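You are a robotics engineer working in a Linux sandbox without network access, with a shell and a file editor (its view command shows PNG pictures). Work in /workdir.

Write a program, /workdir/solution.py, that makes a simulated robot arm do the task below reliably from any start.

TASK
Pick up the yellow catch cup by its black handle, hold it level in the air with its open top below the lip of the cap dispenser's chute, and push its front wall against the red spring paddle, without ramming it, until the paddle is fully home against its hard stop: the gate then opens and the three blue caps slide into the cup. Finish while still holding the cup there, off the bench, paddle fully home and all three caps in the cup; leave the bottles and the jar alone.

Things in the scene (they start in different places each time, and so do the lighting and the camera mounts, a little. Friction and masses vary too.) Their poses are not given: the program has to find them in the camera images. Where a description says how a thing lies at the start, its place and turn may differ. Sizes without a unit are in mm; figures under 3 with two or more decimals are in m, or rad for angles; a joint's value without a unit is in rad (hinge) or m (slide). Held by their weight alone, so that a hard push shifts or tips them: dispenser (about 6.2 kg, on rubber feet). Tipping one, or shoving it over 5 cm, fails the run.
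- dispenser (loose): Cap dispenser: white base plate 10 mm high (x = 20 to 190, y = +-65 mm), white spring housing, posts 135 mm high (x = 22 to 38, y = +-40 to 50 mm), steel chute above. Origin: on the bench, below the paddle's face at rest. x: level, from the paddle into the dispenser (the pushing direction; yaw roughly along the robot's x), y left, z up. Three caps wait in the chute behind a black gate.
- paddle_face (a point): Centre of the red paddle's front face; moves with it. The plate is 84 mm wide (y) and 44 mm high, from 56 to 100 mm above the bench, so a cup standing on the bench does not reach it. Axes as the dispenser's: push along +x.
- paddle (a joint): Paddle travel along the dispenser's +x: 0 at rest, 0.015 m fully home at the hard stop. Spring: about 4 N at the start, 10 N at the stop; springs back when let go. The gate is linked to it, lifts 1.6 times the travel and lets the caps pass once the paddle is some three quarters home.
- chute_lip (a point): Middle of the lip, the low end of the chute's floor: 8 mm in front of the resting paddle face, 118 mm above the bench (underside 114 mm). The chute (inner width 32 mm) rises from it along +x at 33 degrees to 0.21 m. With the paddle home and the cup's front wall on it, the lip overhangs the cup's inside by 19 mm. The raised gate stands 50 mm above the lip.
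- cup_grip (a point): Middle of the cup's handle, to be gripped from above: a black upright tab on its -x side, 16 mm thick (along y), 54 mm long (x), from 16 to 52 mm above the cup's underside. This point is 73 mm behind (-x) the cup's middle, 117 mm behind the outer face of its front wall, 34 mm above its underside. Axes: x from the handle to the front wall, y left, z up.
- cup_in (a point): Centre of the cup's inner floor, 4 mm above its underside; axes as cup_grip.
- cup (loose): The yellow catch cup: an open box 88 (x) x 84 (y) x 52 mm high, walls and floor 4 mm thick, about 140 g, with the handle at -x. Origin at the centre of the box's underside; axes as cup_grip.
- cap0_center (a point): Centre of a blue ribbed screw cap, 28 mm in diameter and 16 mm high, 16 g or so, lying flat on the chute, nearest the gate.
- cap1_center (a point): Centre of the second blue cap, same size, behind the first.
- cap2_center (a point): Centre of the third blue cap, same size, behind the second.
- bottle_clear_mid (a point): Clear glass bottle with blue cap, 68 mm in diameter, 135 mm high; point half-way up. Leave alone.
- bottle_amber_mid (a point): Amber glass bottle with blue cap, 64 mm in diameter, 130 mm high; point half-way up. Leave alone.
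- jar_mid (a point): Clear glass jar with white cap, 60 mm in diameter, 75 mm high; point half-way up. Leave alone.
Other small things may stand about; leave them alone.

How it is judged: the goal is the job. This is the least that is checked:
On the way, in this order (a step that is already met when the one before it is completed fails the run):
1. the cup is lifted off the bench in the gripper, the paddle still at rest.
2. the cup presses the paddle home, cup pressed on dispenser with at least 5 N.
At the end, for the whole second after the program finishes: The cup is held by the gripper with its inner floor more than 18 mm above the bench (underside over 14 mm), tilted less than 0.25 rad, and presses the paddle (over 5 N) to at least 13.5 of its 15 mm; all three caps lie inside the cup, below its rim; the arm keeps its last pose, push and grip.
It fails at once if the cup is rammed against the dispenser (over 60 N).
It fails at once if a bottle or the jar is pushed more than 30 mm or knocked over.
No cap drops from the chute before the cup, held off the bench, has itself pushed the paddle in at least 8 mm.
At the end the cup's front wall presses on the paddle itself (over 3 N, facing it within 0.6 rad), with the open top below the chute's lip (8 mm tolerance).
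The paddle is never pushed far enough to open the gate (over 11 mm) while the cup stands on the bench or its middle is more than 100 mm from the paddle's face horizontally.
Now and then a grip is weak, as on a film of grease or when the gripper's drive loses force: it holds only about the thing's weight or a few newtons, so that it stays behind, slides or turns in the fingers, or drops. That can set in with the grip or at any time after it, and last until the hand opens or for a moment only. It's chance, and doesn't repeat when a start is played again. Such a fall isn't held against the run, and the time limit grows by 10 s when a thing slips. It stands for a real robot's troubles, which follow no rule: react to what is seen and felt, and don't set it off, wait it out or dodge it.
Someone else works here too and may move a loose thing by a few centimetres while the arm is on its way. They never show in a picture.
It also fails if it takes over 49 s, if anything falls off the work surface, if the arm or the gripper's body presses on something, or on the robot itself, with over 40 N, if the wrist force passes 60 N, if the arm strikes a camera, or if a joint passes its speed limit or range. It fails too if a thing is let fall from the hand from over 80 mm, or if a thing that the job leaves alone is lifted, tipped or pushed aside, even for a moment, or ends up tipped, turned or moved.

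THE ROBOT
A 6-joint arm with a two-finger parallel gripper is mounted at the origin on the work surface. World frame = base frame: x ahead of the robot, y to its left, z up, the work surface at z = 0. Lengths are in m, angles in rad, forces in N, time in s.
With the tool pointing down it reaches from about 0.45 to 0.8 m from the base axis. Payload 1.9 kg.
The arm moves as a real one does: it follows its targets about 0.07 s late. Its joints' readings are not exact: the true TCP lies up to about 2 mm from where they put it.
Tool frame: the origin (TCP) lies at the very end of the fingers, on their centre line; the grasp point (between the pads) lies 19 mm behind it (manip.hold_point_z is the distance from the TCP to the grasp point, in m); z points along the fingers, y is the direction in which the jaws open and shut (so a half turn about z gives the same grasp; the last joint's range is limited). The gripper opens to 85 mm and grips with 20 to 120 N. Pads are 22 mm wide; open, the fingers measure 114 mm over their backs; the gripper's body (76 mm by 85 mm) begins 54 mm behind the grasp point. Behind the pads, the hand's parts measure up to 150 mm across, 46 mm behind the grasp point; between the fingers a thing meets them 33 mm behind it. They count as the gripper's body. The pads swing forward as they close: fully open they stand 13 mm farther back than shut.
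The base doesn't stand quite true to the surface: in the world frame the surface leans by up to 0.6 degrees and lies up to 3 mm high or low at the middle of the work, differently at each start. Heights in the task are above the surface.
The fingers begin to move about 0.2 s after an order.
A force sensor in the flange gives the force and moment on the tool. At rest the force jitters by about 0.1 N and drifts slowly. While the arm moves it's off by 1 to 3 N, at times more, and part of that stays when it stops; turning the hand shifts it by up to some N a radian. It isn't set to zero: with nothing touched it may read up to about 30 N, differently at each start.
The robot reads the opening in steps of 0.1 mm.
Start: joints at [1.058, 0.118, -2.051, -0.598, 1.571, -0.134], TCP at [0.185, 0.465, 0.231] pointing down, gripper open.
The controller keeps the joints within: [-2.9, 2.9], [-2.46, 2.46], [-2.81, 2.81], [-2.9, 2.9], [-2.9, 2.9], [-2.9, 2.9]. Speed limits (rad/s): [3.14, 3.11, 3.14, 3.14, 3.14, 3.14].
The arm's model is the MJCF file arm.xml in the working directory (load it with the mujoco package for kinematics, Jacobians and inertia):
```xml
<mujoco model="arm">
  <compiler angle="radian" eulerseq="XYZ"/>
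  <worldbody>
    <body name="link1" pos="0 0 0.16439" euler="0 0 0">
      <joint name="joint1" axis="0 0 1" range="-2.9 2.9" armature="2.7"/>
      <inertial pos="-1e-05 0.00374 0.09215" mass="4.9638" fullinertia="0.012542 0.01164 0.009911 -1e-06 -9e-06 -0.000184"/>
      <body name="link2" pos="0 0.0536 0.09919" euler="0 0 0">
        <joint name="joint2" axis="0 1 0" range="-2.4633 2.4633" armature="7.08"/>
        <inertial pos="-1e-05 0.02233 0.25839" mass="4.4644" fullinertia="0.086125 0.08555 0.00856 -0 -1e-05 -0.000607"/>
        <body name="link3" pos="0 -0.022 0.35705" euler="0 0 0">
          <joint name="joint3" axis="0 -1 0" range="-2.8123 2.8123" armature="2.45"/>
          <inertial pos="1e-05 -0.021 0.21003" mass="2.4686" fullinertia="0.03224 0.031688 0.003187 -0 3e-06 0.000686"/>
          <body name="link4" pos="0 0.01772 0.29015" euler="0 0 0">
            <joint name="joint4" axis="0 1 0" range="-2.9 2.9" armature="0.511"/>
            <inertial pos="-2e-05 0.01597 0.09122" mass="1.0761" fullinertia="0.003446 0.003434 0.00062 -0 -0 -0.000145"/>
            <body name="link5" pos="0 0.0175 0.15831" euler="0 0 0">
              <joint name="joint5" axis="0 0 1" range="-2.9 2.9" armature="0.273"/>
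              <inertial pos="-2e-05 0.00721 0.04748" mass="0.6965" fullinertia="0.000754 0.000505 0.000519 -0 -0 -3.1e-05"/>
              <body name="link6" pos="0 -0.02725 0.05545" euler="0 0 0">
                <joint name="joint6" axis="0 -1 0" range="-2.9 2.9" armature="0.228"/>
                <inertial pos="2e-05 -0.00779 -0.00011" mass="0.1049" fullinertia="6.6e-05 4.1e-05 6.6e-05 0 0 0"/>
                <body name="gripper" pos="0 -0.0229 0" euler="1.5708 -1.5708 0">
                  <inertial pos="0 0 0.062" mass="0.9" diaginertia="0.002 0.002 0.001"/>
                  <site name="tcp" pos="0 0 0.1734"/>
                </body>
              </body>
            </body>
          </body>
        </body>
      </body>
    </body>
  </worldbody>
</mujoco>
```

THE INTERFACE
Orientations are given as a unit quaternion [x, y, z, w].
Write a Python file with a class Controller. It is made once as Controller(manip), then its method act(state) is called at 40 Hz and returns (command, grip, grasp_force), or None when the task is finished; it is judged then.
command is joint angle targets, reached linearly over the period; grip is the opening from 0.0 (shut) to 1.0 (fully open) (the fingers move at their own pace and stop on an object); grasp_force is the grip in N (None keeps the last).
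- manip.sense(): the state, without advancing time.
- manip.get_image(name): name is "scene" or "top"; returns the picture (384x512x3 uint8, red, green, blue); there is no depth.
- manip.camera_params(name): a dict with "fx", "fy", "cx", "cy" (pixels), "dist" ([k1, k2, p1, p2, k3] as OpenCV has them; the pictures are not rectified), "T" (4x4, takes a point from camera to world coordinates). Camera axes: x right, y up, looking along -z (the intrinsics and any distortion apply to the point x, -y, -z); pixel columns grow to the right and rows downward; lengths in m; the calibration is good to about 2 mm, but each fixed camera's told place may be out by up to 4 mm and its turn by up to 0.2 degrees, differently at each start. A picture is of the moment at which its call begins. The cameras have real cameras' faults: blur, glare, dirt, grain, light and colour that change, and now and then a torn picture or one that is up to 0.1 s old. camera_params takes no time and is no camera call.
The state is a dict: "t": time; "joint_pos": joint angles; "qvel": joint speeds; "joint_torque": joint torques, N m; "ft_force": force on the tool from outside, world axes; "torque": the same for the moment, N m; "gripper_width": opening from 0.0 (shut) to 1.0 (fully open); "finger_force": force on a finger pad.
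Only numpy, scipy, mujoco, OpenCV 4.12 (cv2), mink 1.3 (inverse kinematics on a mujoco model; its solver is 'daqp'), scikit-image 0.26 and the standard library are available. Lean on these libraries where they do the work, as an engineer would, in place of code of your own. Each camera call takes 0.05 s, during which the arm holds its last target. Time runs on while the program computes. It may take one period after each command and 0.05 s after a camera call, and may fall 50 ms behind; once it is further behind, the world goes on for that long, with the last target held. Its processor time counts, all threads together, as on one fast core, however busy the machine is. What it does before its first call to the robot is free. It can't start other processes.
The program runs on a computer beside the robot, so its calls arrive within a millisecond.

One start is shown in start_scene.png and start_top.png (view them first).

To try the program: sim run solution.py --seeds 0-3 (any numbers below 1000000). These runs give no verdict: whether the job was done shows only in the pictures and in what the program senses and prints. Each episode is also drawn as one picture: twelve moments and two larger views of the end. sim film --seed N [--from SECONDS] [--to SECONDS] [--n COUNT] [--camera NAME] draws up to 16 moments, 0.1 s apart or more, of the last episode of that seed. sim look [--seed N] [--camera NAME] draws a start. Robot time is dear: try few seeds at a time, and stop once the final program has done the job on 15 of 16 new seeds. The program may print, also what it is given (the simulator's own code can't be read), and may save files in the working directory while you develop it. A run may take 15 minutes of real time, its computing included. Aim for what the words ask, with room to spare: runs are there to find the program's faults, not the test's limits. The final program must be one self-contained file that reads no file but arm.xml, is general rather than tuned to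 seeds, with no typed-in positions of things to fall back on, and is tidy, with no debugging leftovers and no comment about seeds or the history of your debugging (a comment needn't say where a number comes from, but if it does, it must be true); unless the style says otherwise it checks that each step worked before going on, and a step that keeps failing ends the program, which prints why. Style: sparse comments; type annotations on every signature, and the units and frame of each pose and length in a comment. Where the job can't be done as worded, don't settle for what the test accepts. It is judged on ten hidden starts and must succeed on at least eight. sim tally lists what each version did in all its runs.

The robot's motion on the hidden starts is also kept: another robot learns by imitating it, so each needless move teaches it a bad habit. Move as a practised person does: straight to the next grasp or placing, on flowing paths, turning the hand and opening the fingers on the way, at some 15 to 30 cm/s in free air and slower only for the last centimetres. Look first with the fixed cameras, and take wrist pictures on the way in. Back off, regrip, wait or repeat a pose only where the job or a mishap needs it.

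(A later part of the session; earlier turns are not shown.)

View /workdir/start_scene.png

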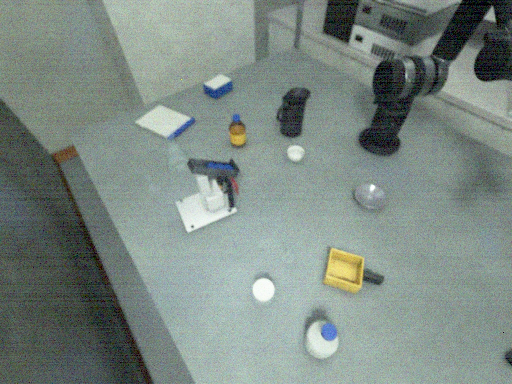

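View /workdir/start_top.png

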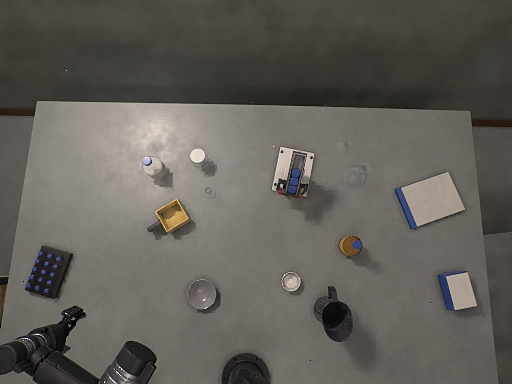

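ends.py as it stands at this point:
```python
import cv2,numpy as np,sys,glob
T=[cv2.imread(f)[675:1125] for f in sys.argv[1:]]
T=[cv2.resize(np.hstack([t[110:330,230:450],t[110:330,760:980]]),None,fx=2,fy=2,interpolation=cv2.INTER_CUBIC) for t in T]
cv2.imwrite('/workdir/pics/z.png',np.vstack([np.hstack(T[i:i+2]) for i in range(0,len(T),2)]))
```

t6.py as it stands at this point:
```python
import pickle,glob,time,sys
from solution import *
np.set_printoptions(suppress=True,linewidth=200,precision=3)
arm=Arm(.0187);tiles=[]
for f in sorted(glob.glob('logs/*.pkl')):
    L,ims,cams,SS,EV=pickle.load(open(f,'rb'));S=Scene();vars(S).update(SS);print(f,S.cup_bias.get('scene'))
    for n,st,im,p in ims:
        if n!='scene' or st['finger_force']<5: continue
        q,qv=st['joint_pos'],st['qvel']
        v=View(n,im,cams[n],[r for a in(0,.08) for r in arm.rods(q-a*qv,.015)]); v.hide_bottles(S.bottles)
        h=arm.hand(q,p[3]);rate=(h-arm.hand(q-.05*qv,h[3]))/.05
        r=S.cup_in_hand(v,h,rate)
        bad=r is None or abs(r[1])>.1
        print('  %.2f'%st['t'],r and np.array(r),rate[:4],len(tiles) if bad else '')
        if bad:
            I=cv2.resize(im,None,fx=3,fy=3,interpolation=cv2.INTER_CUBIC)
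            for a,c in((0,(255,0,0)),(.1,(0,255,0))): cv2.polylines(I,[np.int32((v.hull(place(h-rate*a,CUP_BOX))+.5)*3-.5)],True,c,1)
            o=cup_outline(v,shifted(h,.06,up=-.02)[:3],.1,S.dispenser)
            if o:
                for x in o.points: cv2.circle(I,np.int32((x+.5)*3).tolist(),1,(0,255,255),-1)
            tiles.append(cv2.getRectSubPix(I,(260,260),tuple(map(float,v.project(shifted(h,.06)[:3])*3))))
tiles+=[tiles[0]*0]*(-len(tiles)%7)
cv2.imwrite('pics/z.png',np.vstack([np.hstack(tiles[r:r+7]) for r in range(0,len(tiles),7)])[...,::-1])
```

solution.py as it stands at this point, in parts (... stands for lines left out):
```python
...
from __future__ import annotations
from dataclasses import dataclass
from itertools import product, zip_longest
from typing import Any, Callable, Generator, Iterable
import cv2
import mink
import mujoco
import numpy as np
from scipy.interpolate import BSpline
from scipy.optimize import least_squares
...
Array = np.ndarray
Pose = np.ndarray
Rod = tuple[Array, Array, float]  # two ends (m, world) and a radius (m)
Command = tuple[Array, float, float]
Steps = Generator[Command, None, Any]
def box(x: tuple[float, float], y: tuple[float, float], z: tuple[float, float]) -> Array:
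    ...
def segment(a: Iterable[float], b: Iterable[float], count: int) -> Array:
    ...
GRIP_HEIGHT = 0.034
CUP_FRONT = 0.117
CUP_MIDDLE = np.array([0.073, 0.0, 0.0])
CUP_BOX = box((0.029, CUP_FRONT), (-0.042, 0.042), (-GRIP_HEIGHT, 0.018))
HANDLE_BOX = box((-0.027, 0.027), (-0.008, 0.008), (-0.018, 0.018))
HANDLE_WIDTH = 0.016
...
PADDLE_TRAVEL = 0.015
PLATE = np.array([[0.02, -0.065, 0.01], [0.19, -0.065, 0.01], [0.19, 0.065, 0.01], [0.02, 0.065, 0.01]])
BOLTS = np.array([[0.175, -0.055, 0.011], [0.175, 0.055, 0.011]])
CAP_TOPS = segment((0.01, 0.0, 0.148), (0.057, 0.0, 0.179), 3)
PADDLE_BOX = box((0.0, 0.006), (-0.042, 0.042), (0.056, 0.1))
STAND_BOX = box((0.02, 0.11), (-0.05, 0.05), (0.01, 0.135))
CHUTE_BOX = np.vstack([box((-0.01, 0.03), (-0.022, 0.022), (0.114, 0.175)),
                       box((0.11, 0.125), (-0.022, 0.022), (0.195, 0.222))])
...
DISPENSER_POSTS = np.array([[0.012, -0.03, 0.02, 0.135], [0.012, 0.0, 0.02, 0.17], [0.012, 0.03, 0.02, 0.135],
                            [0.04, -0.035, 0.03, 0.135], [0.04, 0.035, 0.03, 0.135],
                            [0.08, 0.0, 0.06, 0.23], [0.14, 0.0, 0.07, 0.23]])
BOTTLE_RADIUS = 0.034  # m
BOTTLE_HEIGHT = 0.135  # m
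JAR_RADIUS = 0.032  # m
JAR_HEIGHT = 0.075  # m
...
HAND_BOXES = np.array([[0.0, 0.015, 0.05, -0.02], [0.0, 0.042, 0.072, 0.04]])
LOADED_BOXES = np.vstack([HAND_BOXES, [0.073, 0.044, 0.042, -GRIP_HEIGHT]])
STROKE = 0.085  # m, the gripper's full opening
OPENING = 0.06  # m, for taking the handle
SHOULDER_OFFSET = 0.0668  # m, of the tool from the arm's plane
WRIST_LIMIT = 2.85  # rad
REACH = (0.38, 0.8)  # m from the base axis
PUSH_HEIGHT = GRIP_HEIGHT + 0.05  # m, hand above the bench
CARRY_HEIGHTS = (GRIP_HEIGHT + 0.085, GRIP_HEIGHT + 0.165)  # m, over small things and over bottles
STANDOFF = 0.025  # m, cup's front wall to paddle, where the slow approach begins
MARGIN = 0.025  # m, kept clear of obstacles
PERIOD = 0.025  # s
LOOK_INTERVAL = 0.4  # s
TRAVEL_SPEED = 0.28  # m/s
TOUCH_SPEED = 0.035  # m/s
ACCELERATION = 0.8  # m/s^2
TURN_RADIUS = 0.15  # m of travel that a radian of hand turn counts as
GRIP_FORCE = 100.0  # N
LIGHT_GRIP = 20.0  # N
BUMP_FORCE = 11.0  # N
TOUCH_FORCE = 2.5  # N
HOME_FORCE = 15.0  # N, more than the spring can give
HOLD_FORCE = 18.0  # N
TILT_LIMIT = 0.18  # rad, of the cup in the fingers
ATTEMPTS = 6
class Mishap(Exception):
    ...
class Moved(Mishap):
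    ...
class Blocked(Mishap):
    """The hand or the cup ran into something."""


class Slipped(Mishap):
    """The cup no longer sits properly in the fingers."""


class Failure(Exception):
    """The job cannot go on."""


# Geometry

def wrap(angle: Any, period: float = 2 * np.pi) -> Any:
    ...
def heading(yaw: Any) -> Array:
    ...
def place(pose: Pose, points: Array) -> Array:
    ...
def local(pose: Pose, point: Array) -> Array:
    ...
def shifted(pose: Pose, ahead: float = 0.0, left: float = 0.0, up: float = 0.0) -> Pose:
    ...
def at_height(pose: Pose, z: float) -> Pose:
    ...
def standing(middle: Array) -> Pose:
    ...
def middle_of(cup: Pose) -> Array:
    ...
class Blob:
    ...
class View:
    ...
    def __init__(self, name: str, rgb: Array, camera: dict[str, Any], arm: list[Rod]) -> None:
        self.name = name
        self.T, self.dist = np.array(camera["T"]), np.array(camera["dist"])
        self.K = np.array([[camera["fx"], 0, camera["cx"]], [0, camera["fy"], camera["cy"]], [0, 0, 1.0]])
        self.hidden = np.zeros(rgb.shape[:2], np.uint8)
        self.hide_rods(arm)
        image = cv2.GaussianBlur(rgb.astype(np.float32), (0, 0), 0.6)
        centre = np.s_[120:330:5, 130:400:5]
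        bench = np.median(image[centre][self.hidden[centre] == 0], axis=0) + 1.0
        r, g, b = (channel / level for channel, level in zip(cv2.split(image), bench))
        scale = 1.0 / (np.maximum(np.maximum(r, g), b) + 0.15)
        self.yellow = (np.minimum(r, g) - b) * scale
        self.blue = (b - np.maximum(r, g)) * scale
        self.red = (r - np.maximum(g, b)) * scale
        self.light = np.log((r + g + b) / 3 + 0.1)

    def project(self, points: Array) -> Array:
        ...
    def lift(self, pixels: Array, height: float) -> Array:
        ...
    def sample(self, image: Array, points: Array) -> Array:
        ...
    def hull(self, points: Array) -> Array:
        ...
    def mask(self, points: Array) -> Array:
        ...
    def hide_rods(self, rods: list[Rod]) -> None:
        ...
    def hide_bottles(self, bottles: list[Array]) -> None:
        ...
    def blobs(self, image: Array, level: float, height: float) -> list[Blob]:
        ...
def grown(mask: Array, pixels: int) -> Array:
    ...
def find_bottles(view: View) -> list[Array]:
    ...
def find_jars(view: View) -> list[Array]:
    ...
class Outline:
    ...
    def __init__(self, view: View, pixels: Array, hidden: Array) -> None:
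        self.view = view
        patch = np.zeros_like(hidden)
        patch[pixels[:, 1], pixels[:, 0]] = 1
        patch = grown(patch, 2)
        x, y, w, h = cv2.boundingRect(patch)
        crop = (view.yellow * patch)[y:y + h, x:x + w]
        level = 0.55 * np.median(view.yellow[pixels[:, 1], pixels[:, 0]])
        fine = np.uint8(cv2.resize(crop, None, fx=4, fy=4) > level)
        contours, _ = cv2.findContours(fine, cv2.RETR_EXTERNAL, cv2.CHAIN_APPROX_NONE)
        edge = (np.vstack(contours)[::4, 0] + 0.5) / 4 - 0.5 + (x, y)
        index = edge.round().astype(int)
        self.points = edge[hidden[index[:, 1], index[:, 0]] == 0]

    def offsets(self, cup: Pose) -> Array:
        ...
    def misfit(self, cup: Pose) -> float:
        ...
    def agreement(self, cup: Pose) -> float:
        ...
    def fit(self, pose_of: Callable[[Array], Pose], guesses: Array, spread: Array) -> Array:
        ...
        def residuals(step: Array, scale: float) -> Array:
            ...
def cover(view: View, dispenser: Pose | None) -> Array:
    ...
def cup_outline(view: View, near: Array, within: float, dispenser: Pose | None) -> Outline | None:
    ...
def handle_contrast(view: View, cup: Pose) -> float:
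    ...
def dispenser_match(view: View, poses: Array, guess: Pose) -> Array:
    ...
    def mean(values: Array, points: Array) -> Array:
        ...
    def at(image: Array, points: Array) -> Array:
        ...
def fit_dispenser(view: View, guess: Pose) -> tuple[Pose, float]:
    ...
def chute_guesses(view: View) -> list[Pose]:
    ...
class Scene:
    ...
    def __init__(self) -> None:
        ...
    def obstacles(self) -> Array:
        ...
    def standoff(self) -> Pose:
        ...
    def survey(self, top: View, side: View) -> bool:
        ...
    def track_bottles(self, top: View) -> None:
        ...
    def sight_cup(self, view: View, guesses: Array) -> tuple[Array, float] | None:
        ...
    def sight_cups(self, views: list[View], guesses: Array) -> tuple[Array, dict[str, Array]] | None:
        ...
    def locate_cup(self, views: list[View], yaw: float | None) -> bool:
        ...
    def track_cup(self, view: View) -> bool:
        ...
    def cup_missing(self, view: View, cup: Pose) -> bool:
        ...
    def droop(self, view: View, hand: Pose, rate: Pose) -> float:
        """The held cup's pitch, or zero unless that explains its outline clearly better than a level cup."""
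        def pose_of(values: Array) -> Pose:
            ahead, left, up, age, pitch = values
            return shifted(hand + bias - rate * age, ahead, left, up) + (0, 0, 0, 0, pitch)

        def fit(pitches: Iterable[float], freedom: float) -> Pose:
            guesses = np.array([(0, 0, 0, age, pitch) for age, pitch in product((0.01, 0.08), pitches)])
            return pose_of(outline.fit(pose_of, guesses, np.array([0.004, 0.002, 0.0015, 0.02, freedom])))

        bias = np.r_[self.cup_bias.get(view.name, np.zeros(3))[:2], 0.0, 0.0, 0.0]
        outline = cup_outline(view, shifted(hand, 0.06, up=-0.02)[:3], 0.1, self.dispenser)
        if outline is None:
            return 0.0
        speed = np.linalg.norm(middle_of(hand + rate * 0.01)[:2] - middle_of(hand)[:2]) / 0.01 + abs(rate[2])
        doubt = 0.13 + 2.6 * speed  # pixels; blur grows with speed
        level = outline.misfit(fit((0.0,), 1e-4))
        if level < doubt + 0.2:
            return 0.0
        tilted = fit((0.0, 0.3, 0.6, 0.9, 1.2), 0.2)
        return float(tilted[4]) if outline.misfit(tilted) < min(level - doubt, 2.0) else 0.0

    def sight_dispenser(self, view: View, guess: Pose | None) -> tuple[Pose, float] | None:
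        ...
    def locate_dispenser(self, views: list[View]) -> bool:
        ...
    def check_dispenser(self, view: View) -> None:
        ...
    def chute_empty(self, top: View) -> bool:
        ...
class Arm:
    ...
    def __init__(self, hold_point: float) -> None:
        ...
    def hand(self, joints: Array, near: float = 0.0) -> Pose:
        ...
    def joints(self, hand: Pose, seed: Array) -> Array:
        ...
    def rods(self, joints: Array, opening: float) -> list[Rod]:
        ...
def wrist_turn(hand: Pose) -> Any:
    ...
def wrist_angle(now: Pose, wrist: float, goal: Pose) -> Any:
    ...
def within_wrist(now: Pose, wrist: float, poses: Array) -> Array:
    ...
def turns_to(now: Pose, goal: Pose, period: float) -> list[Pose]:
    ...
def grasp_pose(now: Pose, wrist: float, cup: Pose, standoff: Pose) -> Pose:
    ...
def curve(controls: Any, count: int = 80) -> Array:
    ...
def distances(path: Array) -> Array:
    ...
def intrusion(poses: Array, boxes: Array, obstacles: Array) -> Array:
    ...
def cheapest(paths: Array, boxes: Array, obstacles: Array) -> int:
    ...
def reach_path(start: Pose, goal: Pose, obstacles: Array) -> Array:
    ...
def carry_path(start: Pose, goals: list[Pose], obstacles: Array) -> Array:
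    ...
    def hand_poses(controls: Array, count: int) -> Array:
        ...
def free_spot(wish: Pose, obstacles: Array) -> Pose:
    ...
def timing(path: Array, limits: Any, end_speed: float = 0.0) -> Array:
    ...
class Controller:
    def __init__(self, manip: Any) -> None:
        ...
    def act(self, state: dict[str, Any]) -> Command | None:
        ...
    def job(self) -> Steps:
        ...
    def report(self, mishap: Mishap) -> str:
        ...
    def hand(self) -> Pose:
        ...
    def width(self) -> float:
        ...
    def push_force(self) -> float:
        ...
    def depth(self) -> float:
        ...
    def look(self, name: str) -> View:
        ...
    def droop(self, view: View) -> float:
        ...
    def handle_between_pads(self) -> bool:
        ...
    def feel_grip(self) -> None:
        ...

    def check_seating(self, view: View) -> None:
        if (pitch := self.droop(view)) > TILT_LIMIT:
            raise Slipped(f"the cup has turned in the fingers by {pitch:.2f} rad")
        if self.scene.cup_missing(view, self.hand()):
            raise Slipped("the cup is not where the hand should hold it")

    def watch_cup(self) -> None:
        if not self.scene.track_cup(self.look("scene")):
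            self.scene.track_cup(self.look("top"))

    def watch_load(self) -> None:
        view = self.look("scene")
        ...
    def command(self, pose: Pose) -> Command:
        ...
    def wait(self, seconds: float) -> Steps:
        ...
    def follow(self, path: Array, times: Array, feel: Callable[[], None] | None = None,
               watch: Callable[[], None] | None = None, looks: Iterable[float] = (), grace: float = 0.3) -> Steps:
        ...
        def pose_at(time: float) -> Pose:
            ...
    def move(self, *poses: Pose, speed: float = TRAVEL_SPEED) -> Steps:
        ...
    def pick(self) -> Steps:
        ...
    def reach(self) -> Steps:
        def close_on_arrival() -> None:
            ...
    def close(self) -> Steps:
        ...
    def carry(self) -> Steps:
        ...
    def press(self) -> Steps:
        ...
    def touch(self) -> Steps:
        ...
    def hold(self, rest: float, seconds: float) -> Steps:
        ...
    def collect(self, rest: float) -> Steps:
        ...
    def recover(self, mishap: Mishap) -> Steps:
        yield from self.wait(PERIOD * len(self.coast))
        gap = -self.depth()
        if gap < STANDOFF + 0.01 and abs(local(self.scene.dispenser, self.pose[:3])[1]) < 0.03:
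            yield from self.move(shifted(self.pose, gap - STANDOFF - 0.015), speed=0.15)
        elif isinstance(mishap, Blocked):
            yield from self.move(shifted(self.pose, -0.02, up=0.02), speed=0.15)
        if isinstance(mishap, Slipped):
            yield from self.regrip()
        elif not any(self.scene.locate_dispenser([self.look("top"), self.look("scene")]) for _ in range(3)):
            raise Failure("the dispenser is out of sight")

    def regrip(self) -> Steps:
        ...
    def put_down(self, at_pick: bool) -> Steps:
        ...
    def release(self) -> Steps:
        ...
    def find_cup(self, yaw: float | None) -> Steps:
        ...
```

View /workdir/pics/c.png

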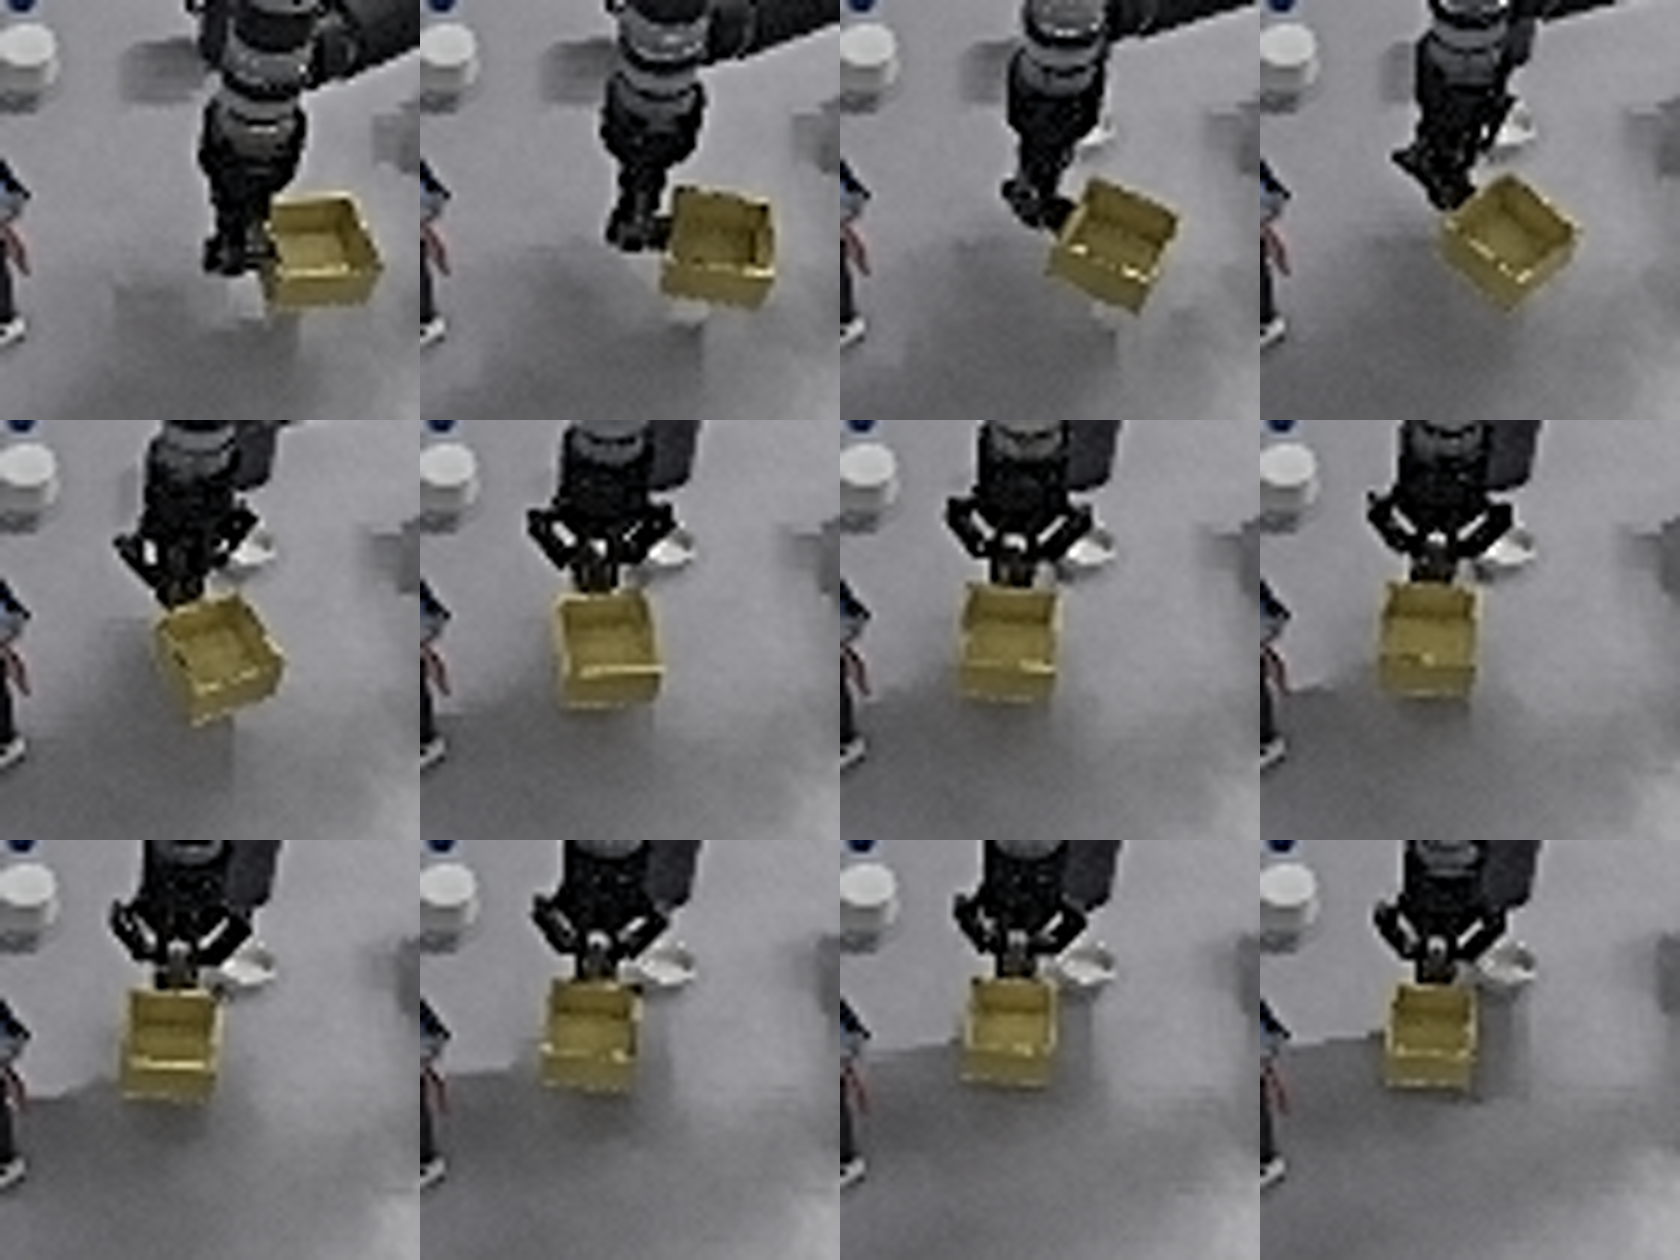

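```bash
cd /workdir; . mk.sh; cat > e5.py <<'E'
exec(open('ed.py').read())
rep('''class Failure(''','''class Unseated(Slipped):
    """A picture suggests that the cup has slipped."""


class Failure(''')
rep('''        return float(tilted[4]) if outline.misfit(tilted) < min(level - doubt, 2.0) else 0.0
''','''        apparent = 0.1 + 0.6 * speed + 0.25 * abs(rate[3])  # rad; a moving level cup can seem this tilted
        clear = tilted[4] > apparent and outline.misfit(tilted) < min(level - doubt, 2.0)
        return float(tilted[4]) if clear else 0.0
''')
rep('raise Slipped(f"the cup has turned in','raise Unseated(f"the cup seems to have turned in')
rep('raise Slipped("the cup is not where','raise Unseated("the cup is not where')
rep('''        if isinstance(mishap, Slipped):
            yield from self.regrip()
        elif not''','''        if isinstance(mishap, Unseated) and self.well_seated():
            return
        if isinstance(mishap, Slipped):
            yield from self.regrip()
        elif not''')
rep('''    def watch_cup(''','''    def well_seated(self) -> bool:
        """A second opinion on the grip, with the hand at rest."""
        try:
            self.feel_grip()
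            self.check_seating(self.look("scene"))
        except Slipped:
            return False
        return True

    def watch_cup(''')
open('solution.py','w').write(s)
E
python e5.py; awk 'length>120' solution.py; mk b "'carry',0.8,99,0.0160,True" 107;  sim run solution.py --seeds 200-207 2>&1 | cut -c1-200
```

```text
seed 107: ran (13.02 s, 0.09 s of it while the program computed)
  peaks (forces smoothed over 0.04 s; joint_speed as a share of its limit): {'wrist_N': 20.49, 'joint_speed': 0.72}
  printed:
    tag 0.52_0.15_0.64 cup [0.521 0.15  3.782] disp [ 0.636 -0.131 -0.05 ] bottles 2 jars 1
    inject 4.0167
    At 4.5 s: the cup seems to have turned in the fingers by 0.81 rad
    Done at 11.7 s: paddle home, chute empty, caps in the cup
    [('stop', 11.22, 'depth 9.3'), ('F 20.4', 'r 0.547')] droops [0.81, 0.94, 0.94] ffmin 96.51878714561462 qmax [2.29 1.31 2.84]
seed 107 drawn, picture: /workdir/pics/film_51_107.png
1 run
seed 200: ran (8.8 s, 0.07 s of it while the program computed)
  peaks (forces smoothed over 0.04 s; joint_speed as a share of its limit): {'wrist_N': 18.77, 'joint_speed': 0.36}
  printed:
    Done at 7.5 s: paddle home, chute empty, caps in the cup
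seed 201: ran (8.71 s, 0.08 s of it while the program computed)
  peaks (forces smoothed over 0.04 s; joint_speed as a share of its limit): {'wrist_N': 18.56, 'joint_speed': 0.49}
  printed:
    Done at 7.4 s: paddle home, chute empty, caps in the cup
seed 202: ran (9.72 s, 0.15 s of it while the program computed)
  peaks (forces smoothed over 0.04 s; joint_speed as a share of its limit): {'wrist_N': 22.41, 'joint_speed': 0.48}
  printed:
    Done at 8.4 s: paddle home, chute empty, caps in the cup
seed 203: ran (9.61 s, 0.08 s of it while the program computed)
  peaks (forces smoothed over 0.04 s; joint_speed as a share of its limit): {'wrist_N': 17.53, 'joint_speed': 0.47}; upsets: ['cup was moved 23 mm at 1.4 s']
  printed:
    At 1.6 s: the cup has moved
    Done at 8.3 s: paddle home, chute empty, caps in the cup
seed 204: ran (10.05 s, 0.07 s of it while the program computed)
  peaks (forces smoothed over 0.04 s; joint_speed as a share of its limit): {'wrist_N': 19.4, 'joint_speed': 0.68}
  printed:
    Done at 8.8 s: paddle home, chute empty, caps in the cup
seed 205: ran (8.6 s, 0.07 s of it while the program computed)
  peaks (forces smoothed over 0.04 s; joint_speed as a share of its limit): {'wrist_N': 23.74, 'joint_speed': 0.32}; upsets: ['cup was moved 21 mm at 1.9 s']
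  printed:
    At 2.3 s: the cup has moved
    Done at 7.3 s: paddle home, chute empty, caps in the cup
seed 206: ran (13.9 s, 0.07 s of it while the program computed)
  peaks (forces smoothed over 0.04 s; joint_speed as a share of its limit): {'wrist_N': 19.17, 'joint_speed': 0.58}; upsets: ['cup was moved 22 mm at 2.3 s']
  printed:
    At 2.6 s: the cup has moved
    At 8.4 s: the cup seems to have turned in the fingers by 0.22 rad
    At 9.6 s: the cup seems to have turned in the fingers by 0.21 rad
    Done at 12.6 s: paddle home, chute empty, caps in the cup
seed 207: ran (8.49 s, 0.07 s of it while the program computed)
  peaks (forces smoothed over 0.04 s; joint_speed as a share of its limit): {'wrist_N': 20.91, 'joint_speed': 0.36}; upsets: ['cup was moved 16 mm at 1.3 s']
  printed:
    At 1.6 s: the cup has moved
    Done at 7.2 s: paddle home, chute empty, caps in the cup
seed 200 drawn, picture: /workdir/pics/film_59_200.png
seed 201 drawn, picture: /workdir/pics/film_59_201.png
seed 202 drawn, picture: /workdir/pics/film_59_202.png
seed 203 drawn, picture: /workdir/pics/film_59_203.png
seed 204 drawn, picture: /workdir/pics/film_59_204.png
seed 205 drawn, picture: /workdir/pics/film_59_205.png
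seed 206 drawn, picture: /workdir/pics/film_59_206.png
seed 207 drawn, picture: /workdir/pics/film_59_207.png
8 run
```

```bash
cd /workdir; python ends.py pics/film_59_20?.png; cat solution.py dbg.py > dev.py; sim run dev.py --seeds 206 | cut -c1-200; ls -t logs | head -1
```

View /workdir/pics/z.png

```text
seed 206: ran (17.87 s, 0.07 s of it while the program computed)
  peaks (forces smoothed over 0.04 s; joint_speed as a share of its limit): {'wrist_N': 19.17, 'joint_speed': 0.58}; upsets: ['cup was moved 22 mm at 2.3 s']
  printed:
    tag 0.59_0.21_0.55 cup [0.585 0.214 4.662] disp [ 0.548 -0.125 -0.167] bottles 2 jars 3
    At 2.6 s: the cup has moved
    At 8.4 s: the cup seems to have turned in the fingers by 0.22 rad
    At 9.6 s: the cup seems to have turned in the fingers by 0.21 rad
    At 12.4 s: the cup seems to have turned in the fingers by 0.19 rad
    At 13.6 s: the cup seems to have turned in the fingers by 0.21 rad
    Done at 16.6 s: paddle home, chute empty, caps in the cup
    [('stop', 8.1, 'depth 16.1'), ('stop', 12.1, 'depth 16.1'), ('stop', 16.07, 'depth 16.1'), ('F 18.7', 'r 0.463')] droops [0.22, 0.21, 0.19, 0.21] ffmin 97.33320593833923 qmax [2.6  1.52 1.94]
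seed 206 drawn, picture: /workdir/pics/film_60_206.png
1 run
0.59_0.21_0.55.pkl
```

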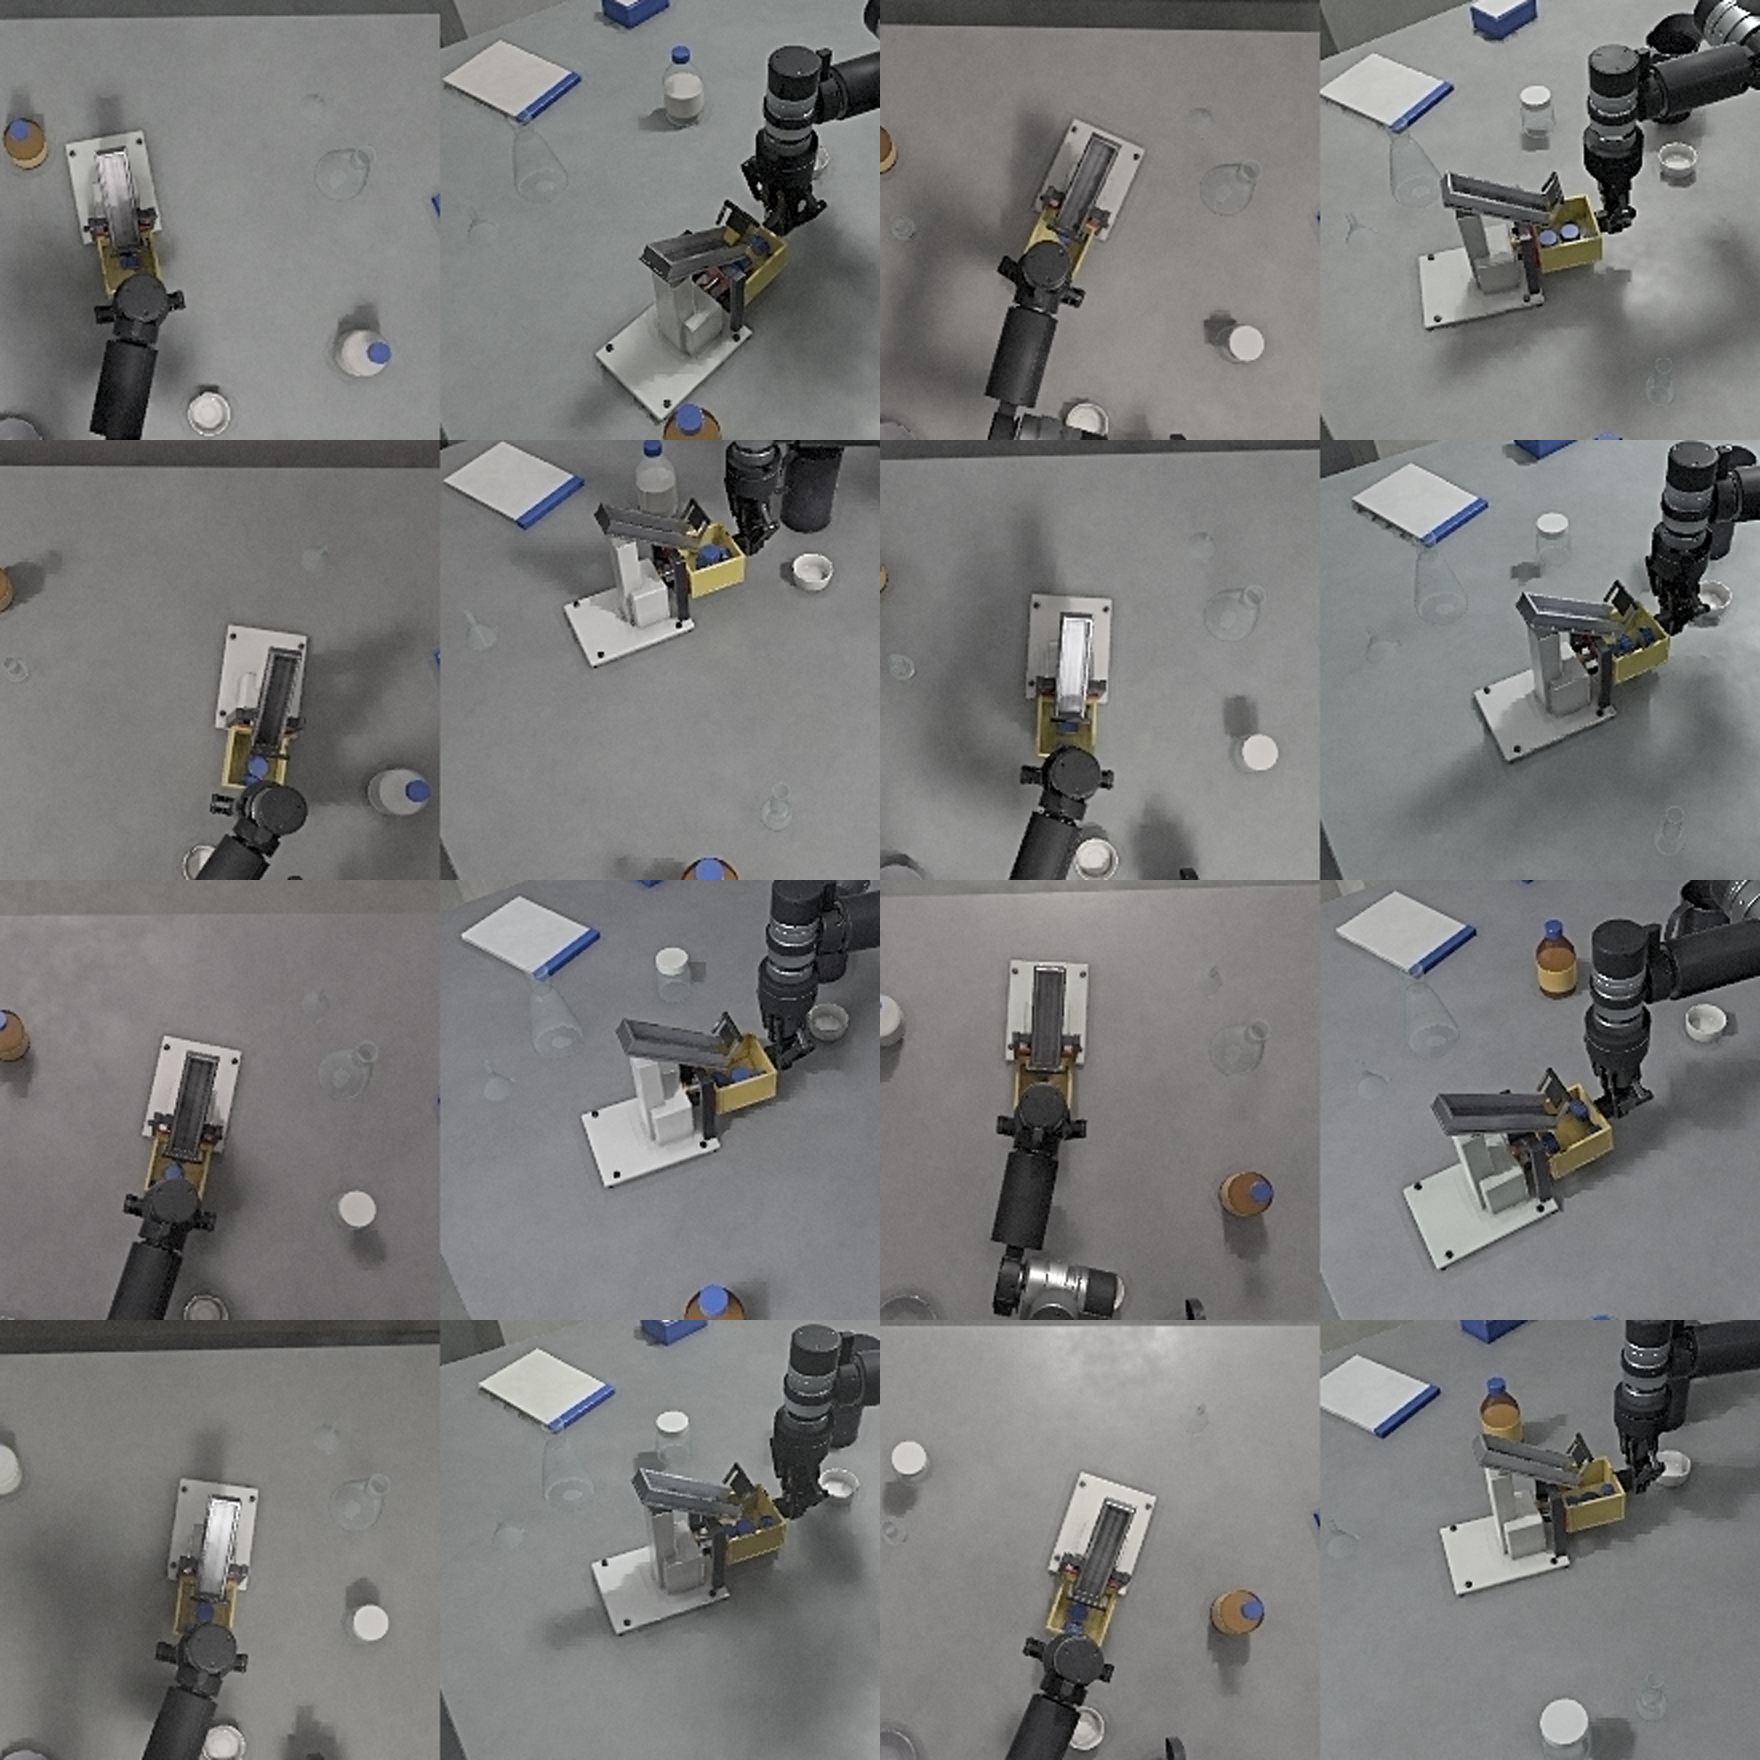

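```bash
cd /workdir; cat > t8.py <<'E'
import pickle,glob,os
from solution import *
arm=Arm(.0187);tiles=[]
for f in ['logs/0.59_0.21_0.55.pkl']:
    L,ims,cams,SS,EV=pickle.load(open(f,'rb'));S=Scene();vars(S).update(SS);print(S.cup_bias,S.dispenser_bias)
    for n,st,im,p in ims:
        if n!='scene' or not 6.3<st['t']<10.3: continue
        q,qv=st['joint_pos'],st['qvel']
        v=View(n,im,cams[n],arm.rods(q,.015)); v.hide_bottles(S.bottles); h=arm.hand(q,p[3])
        I=cv2.resize(im,None,fx=6,fy=6,interpolation=cv2.INTER_CUBIC)
        cv2.polylines(I,[np.int32((v.hull(place(h+np.r_[S.cup_bias[n][:2],0,0,0],CUP_BOX))+.5)*6-.5)],True,(255,0,0),1)
        o=cup_outline(v,shifted(h,.06,up=-.02)[:3],.1,S.dispenser)
        if o:
            for x in o.points: cv2.circle(I,np.int32((x+.5)*6).tolist(),2,(0,255,255),-1)
        tiles.append(cv2.getRectSubPix(I,(400,400),tuple(map(float,v.project(shifted(h,.06)[:3])*6)))[...,::-1])
tiles=tiles[:7]
tiles.append(cv2.resize(cv2.imread('pics/film_59_205.png')[675+185:675+285,830:930],(400,400),interpolation=cv2.INTER_CUBIC))
tiles+=[tiles[0]*0]*(-len(tiles)%4)
cv2.imwrite('pics/z.png',np.vstack([np.hstack(tiles[r:r+4]) for r in range(0,len(tiles),4)]))
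E
python t8.py; rm logs/0.50_0.09_0.64.pkl
```

View /workdir/pics/z.png

```text
{'top': array([ 0.0011604 ,  0.00134636, -0.00016384]), 'scene': array([-0.00195528, -0.00226862,  0.00027606])} {'top': array([ 0.00068914, -0.00094047, -0.        ,  0.00596042, -0.        ]), 'scene': array([-0.00068914,  0.00094047, -0.        , -0.01403958, -0.        ])}
```

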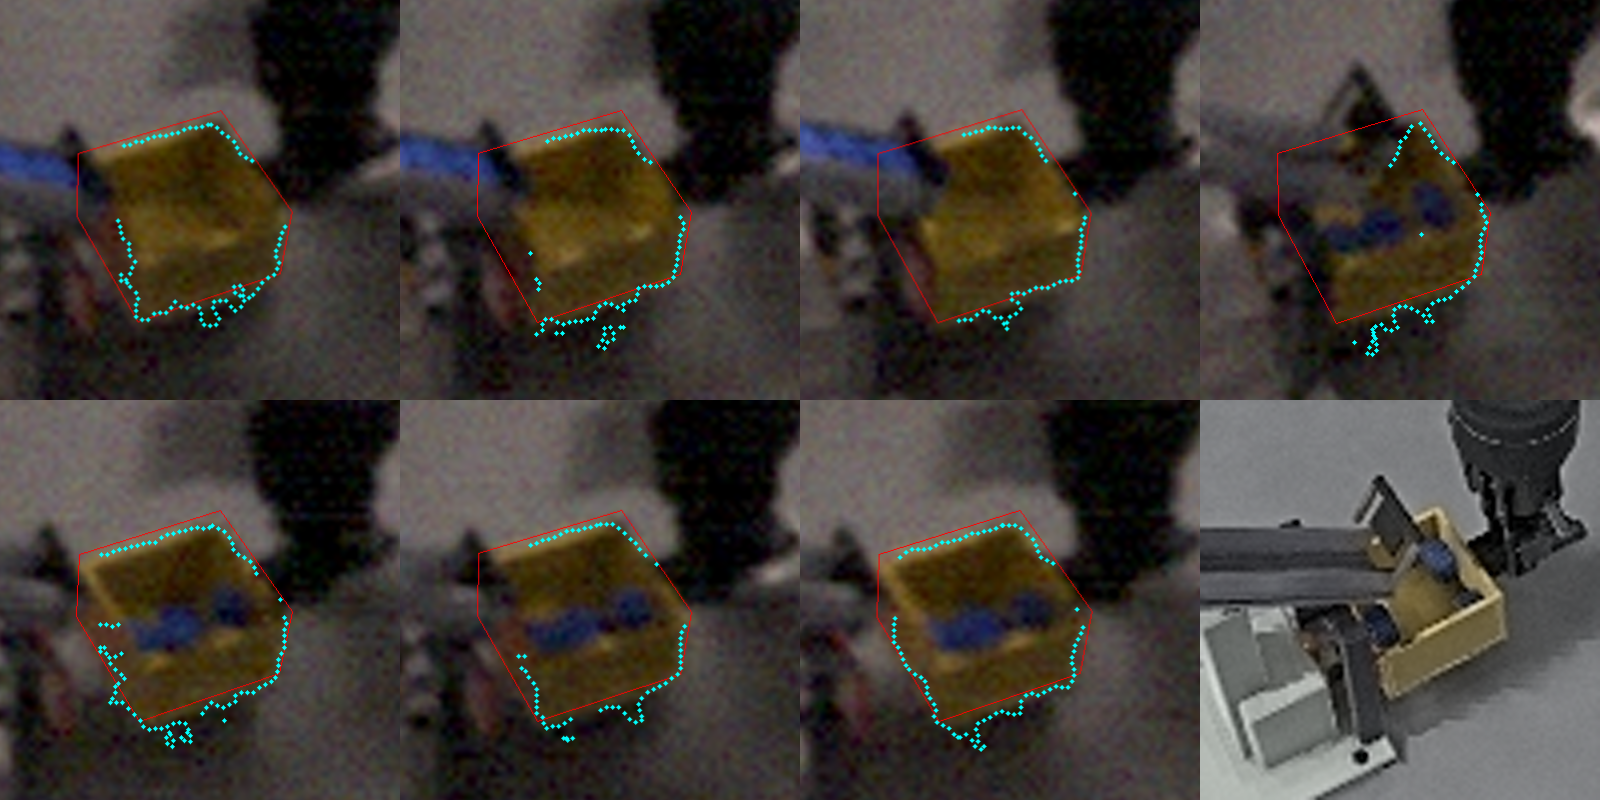

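```bash
cd /workdir; cat > t9.py <<'E'
import pickle,glob,sys,types
import numpy as np
from itertools import product
from multiprocessing import Pool
np.set_printoptions(suppress=True,linewidth=200,precision=2)
src=open('solution.py').read()
def run(var):
    M=types.ModuleType('solution');sys.modules['solution']=M
    s=src
    if var>=1: s=s.replace("        self.blue = (b -","        self.yellow_edge = (np.minimum(r, g) - b) / (np.maximum(r, g) + %s)\n        self.blue = (b -"%{1:.6,2:1.5,3:5}[var]).replace("(view.yellow * patch)","(view.yellow_edge * patch)").replace("0.55 * np.median(view.yellow[","0.5 * np.median(view.yellow_edge[")
    exec(s,M.__dict__); arm=M.Arm(.0187); R=[]
    for f in sorted(glob.glob('logs/*.pkl')):
        L,ims,cams,SS,EV=pickle.load(open(f,'rb'));S=M.Scene();vars(S).update(SS)
        for n,st,im,p in ims:
            if n!='scene' or st['finger_force']<50 or st['gripper_width']>.18 or p[2]<.07: continue
            q,qv=st['joint_pos'],st['qvel'];hand=arm.hand(q,p[3]);rate=(hand-arm.hand(q-.05*qv,hand[3]))/.05
            if np.linalg.norm(rate[:3])>.07 or abs(rate[3])>.1: continue
            view=M.View(n,im,cams[n],arm.rods(q,.015)); view.hide_bottles(S.bottles)
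            bias=np.r_[S.cup_bias[n][:2],0,0,0]
            po=lambda v:M.shifted(hand+bias-rate*v[3],*v[:3])+(0,0,0,0,v[4])
            o=M.cup_outline(view,M.shifted(hand,.06,up=-.02)[:3],.1,S.dispenser)
            if o is None: continue
            def fit(ps,sp):
                v=o.fit(po,np.array([(0,0,0,.01,p) for p in ps]),np.array([.004,.002,.0015,.02,sp]));return o.misfit(po(v)),v[4]
            t,pi=fit((0,.3),.2)
            R.append((fit((0,),1e-4)[0],fit((-.25,),1e-4)[0],t,pi))
    return np.array(R)
for var,R in enumerate(Pool(4).map(run,range(4))):
    l,l2,t,p=R.T
    print(var,len(R),'pitch mean %.3f sd %.3f'%(p.mean(),p.std()),np.sort(p)[-8:],'misfit %.2f'%t.mean())
    for k in (1,.8,.7):
        print('   ratio',k,'false',((p>.18)&(t<k*l-.13)).sum(),'detect .25: %.2f'%((p+.25>.18)&(t<k*l2-.13)).mean())
E
python t9.py
```

```text
0 72 pitch mean 0.065 sd 0.063 [0.14 0.15 0.16 0.18 0.19 0.2  0.21 0.22] misfit 0.70
   ratio 1 false 4 detect .25: 0.93
   ratio 0.8 false 0 detect .25: 0.79
   ratio 0.7 false 0 detect .25: 0.65
1 72 pitch mean 0.054 sd 0.053 [0.12 0.12 0.13 0.13 0.13 0.15 0.15 0.19] misfit 0.64
   ratio 1 false 1 detect .25: 0.94
   ratio 0.8 false 0 detect .25: 0.81
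   ratio 0.7 false 0 detect .25: 0.67
2 72 pitch mean 0.046 sd 0.050 [0.11 0.11 0.11 0.12 0.12 0.12 0.15 0.17] misfit 0.67
   ratio 1 false 0 detect .25: 0.92
   ratio 0.8 false 0 detect .25: 0.76
   ratio 0.7 false 0 detect .25: 0.62
3 72 pitch mean 0.043 sd 0.046 [0.11 0.11 0.11 0.12 0.12 0.12 0.12 0.13] misfit 0.70
   ratio 1 false 0 detect .25: 0.92
   ratio 0.8 false 0 detect .25: 0.74
   ratio 0.7 false 0 detect .25: 0.61
```

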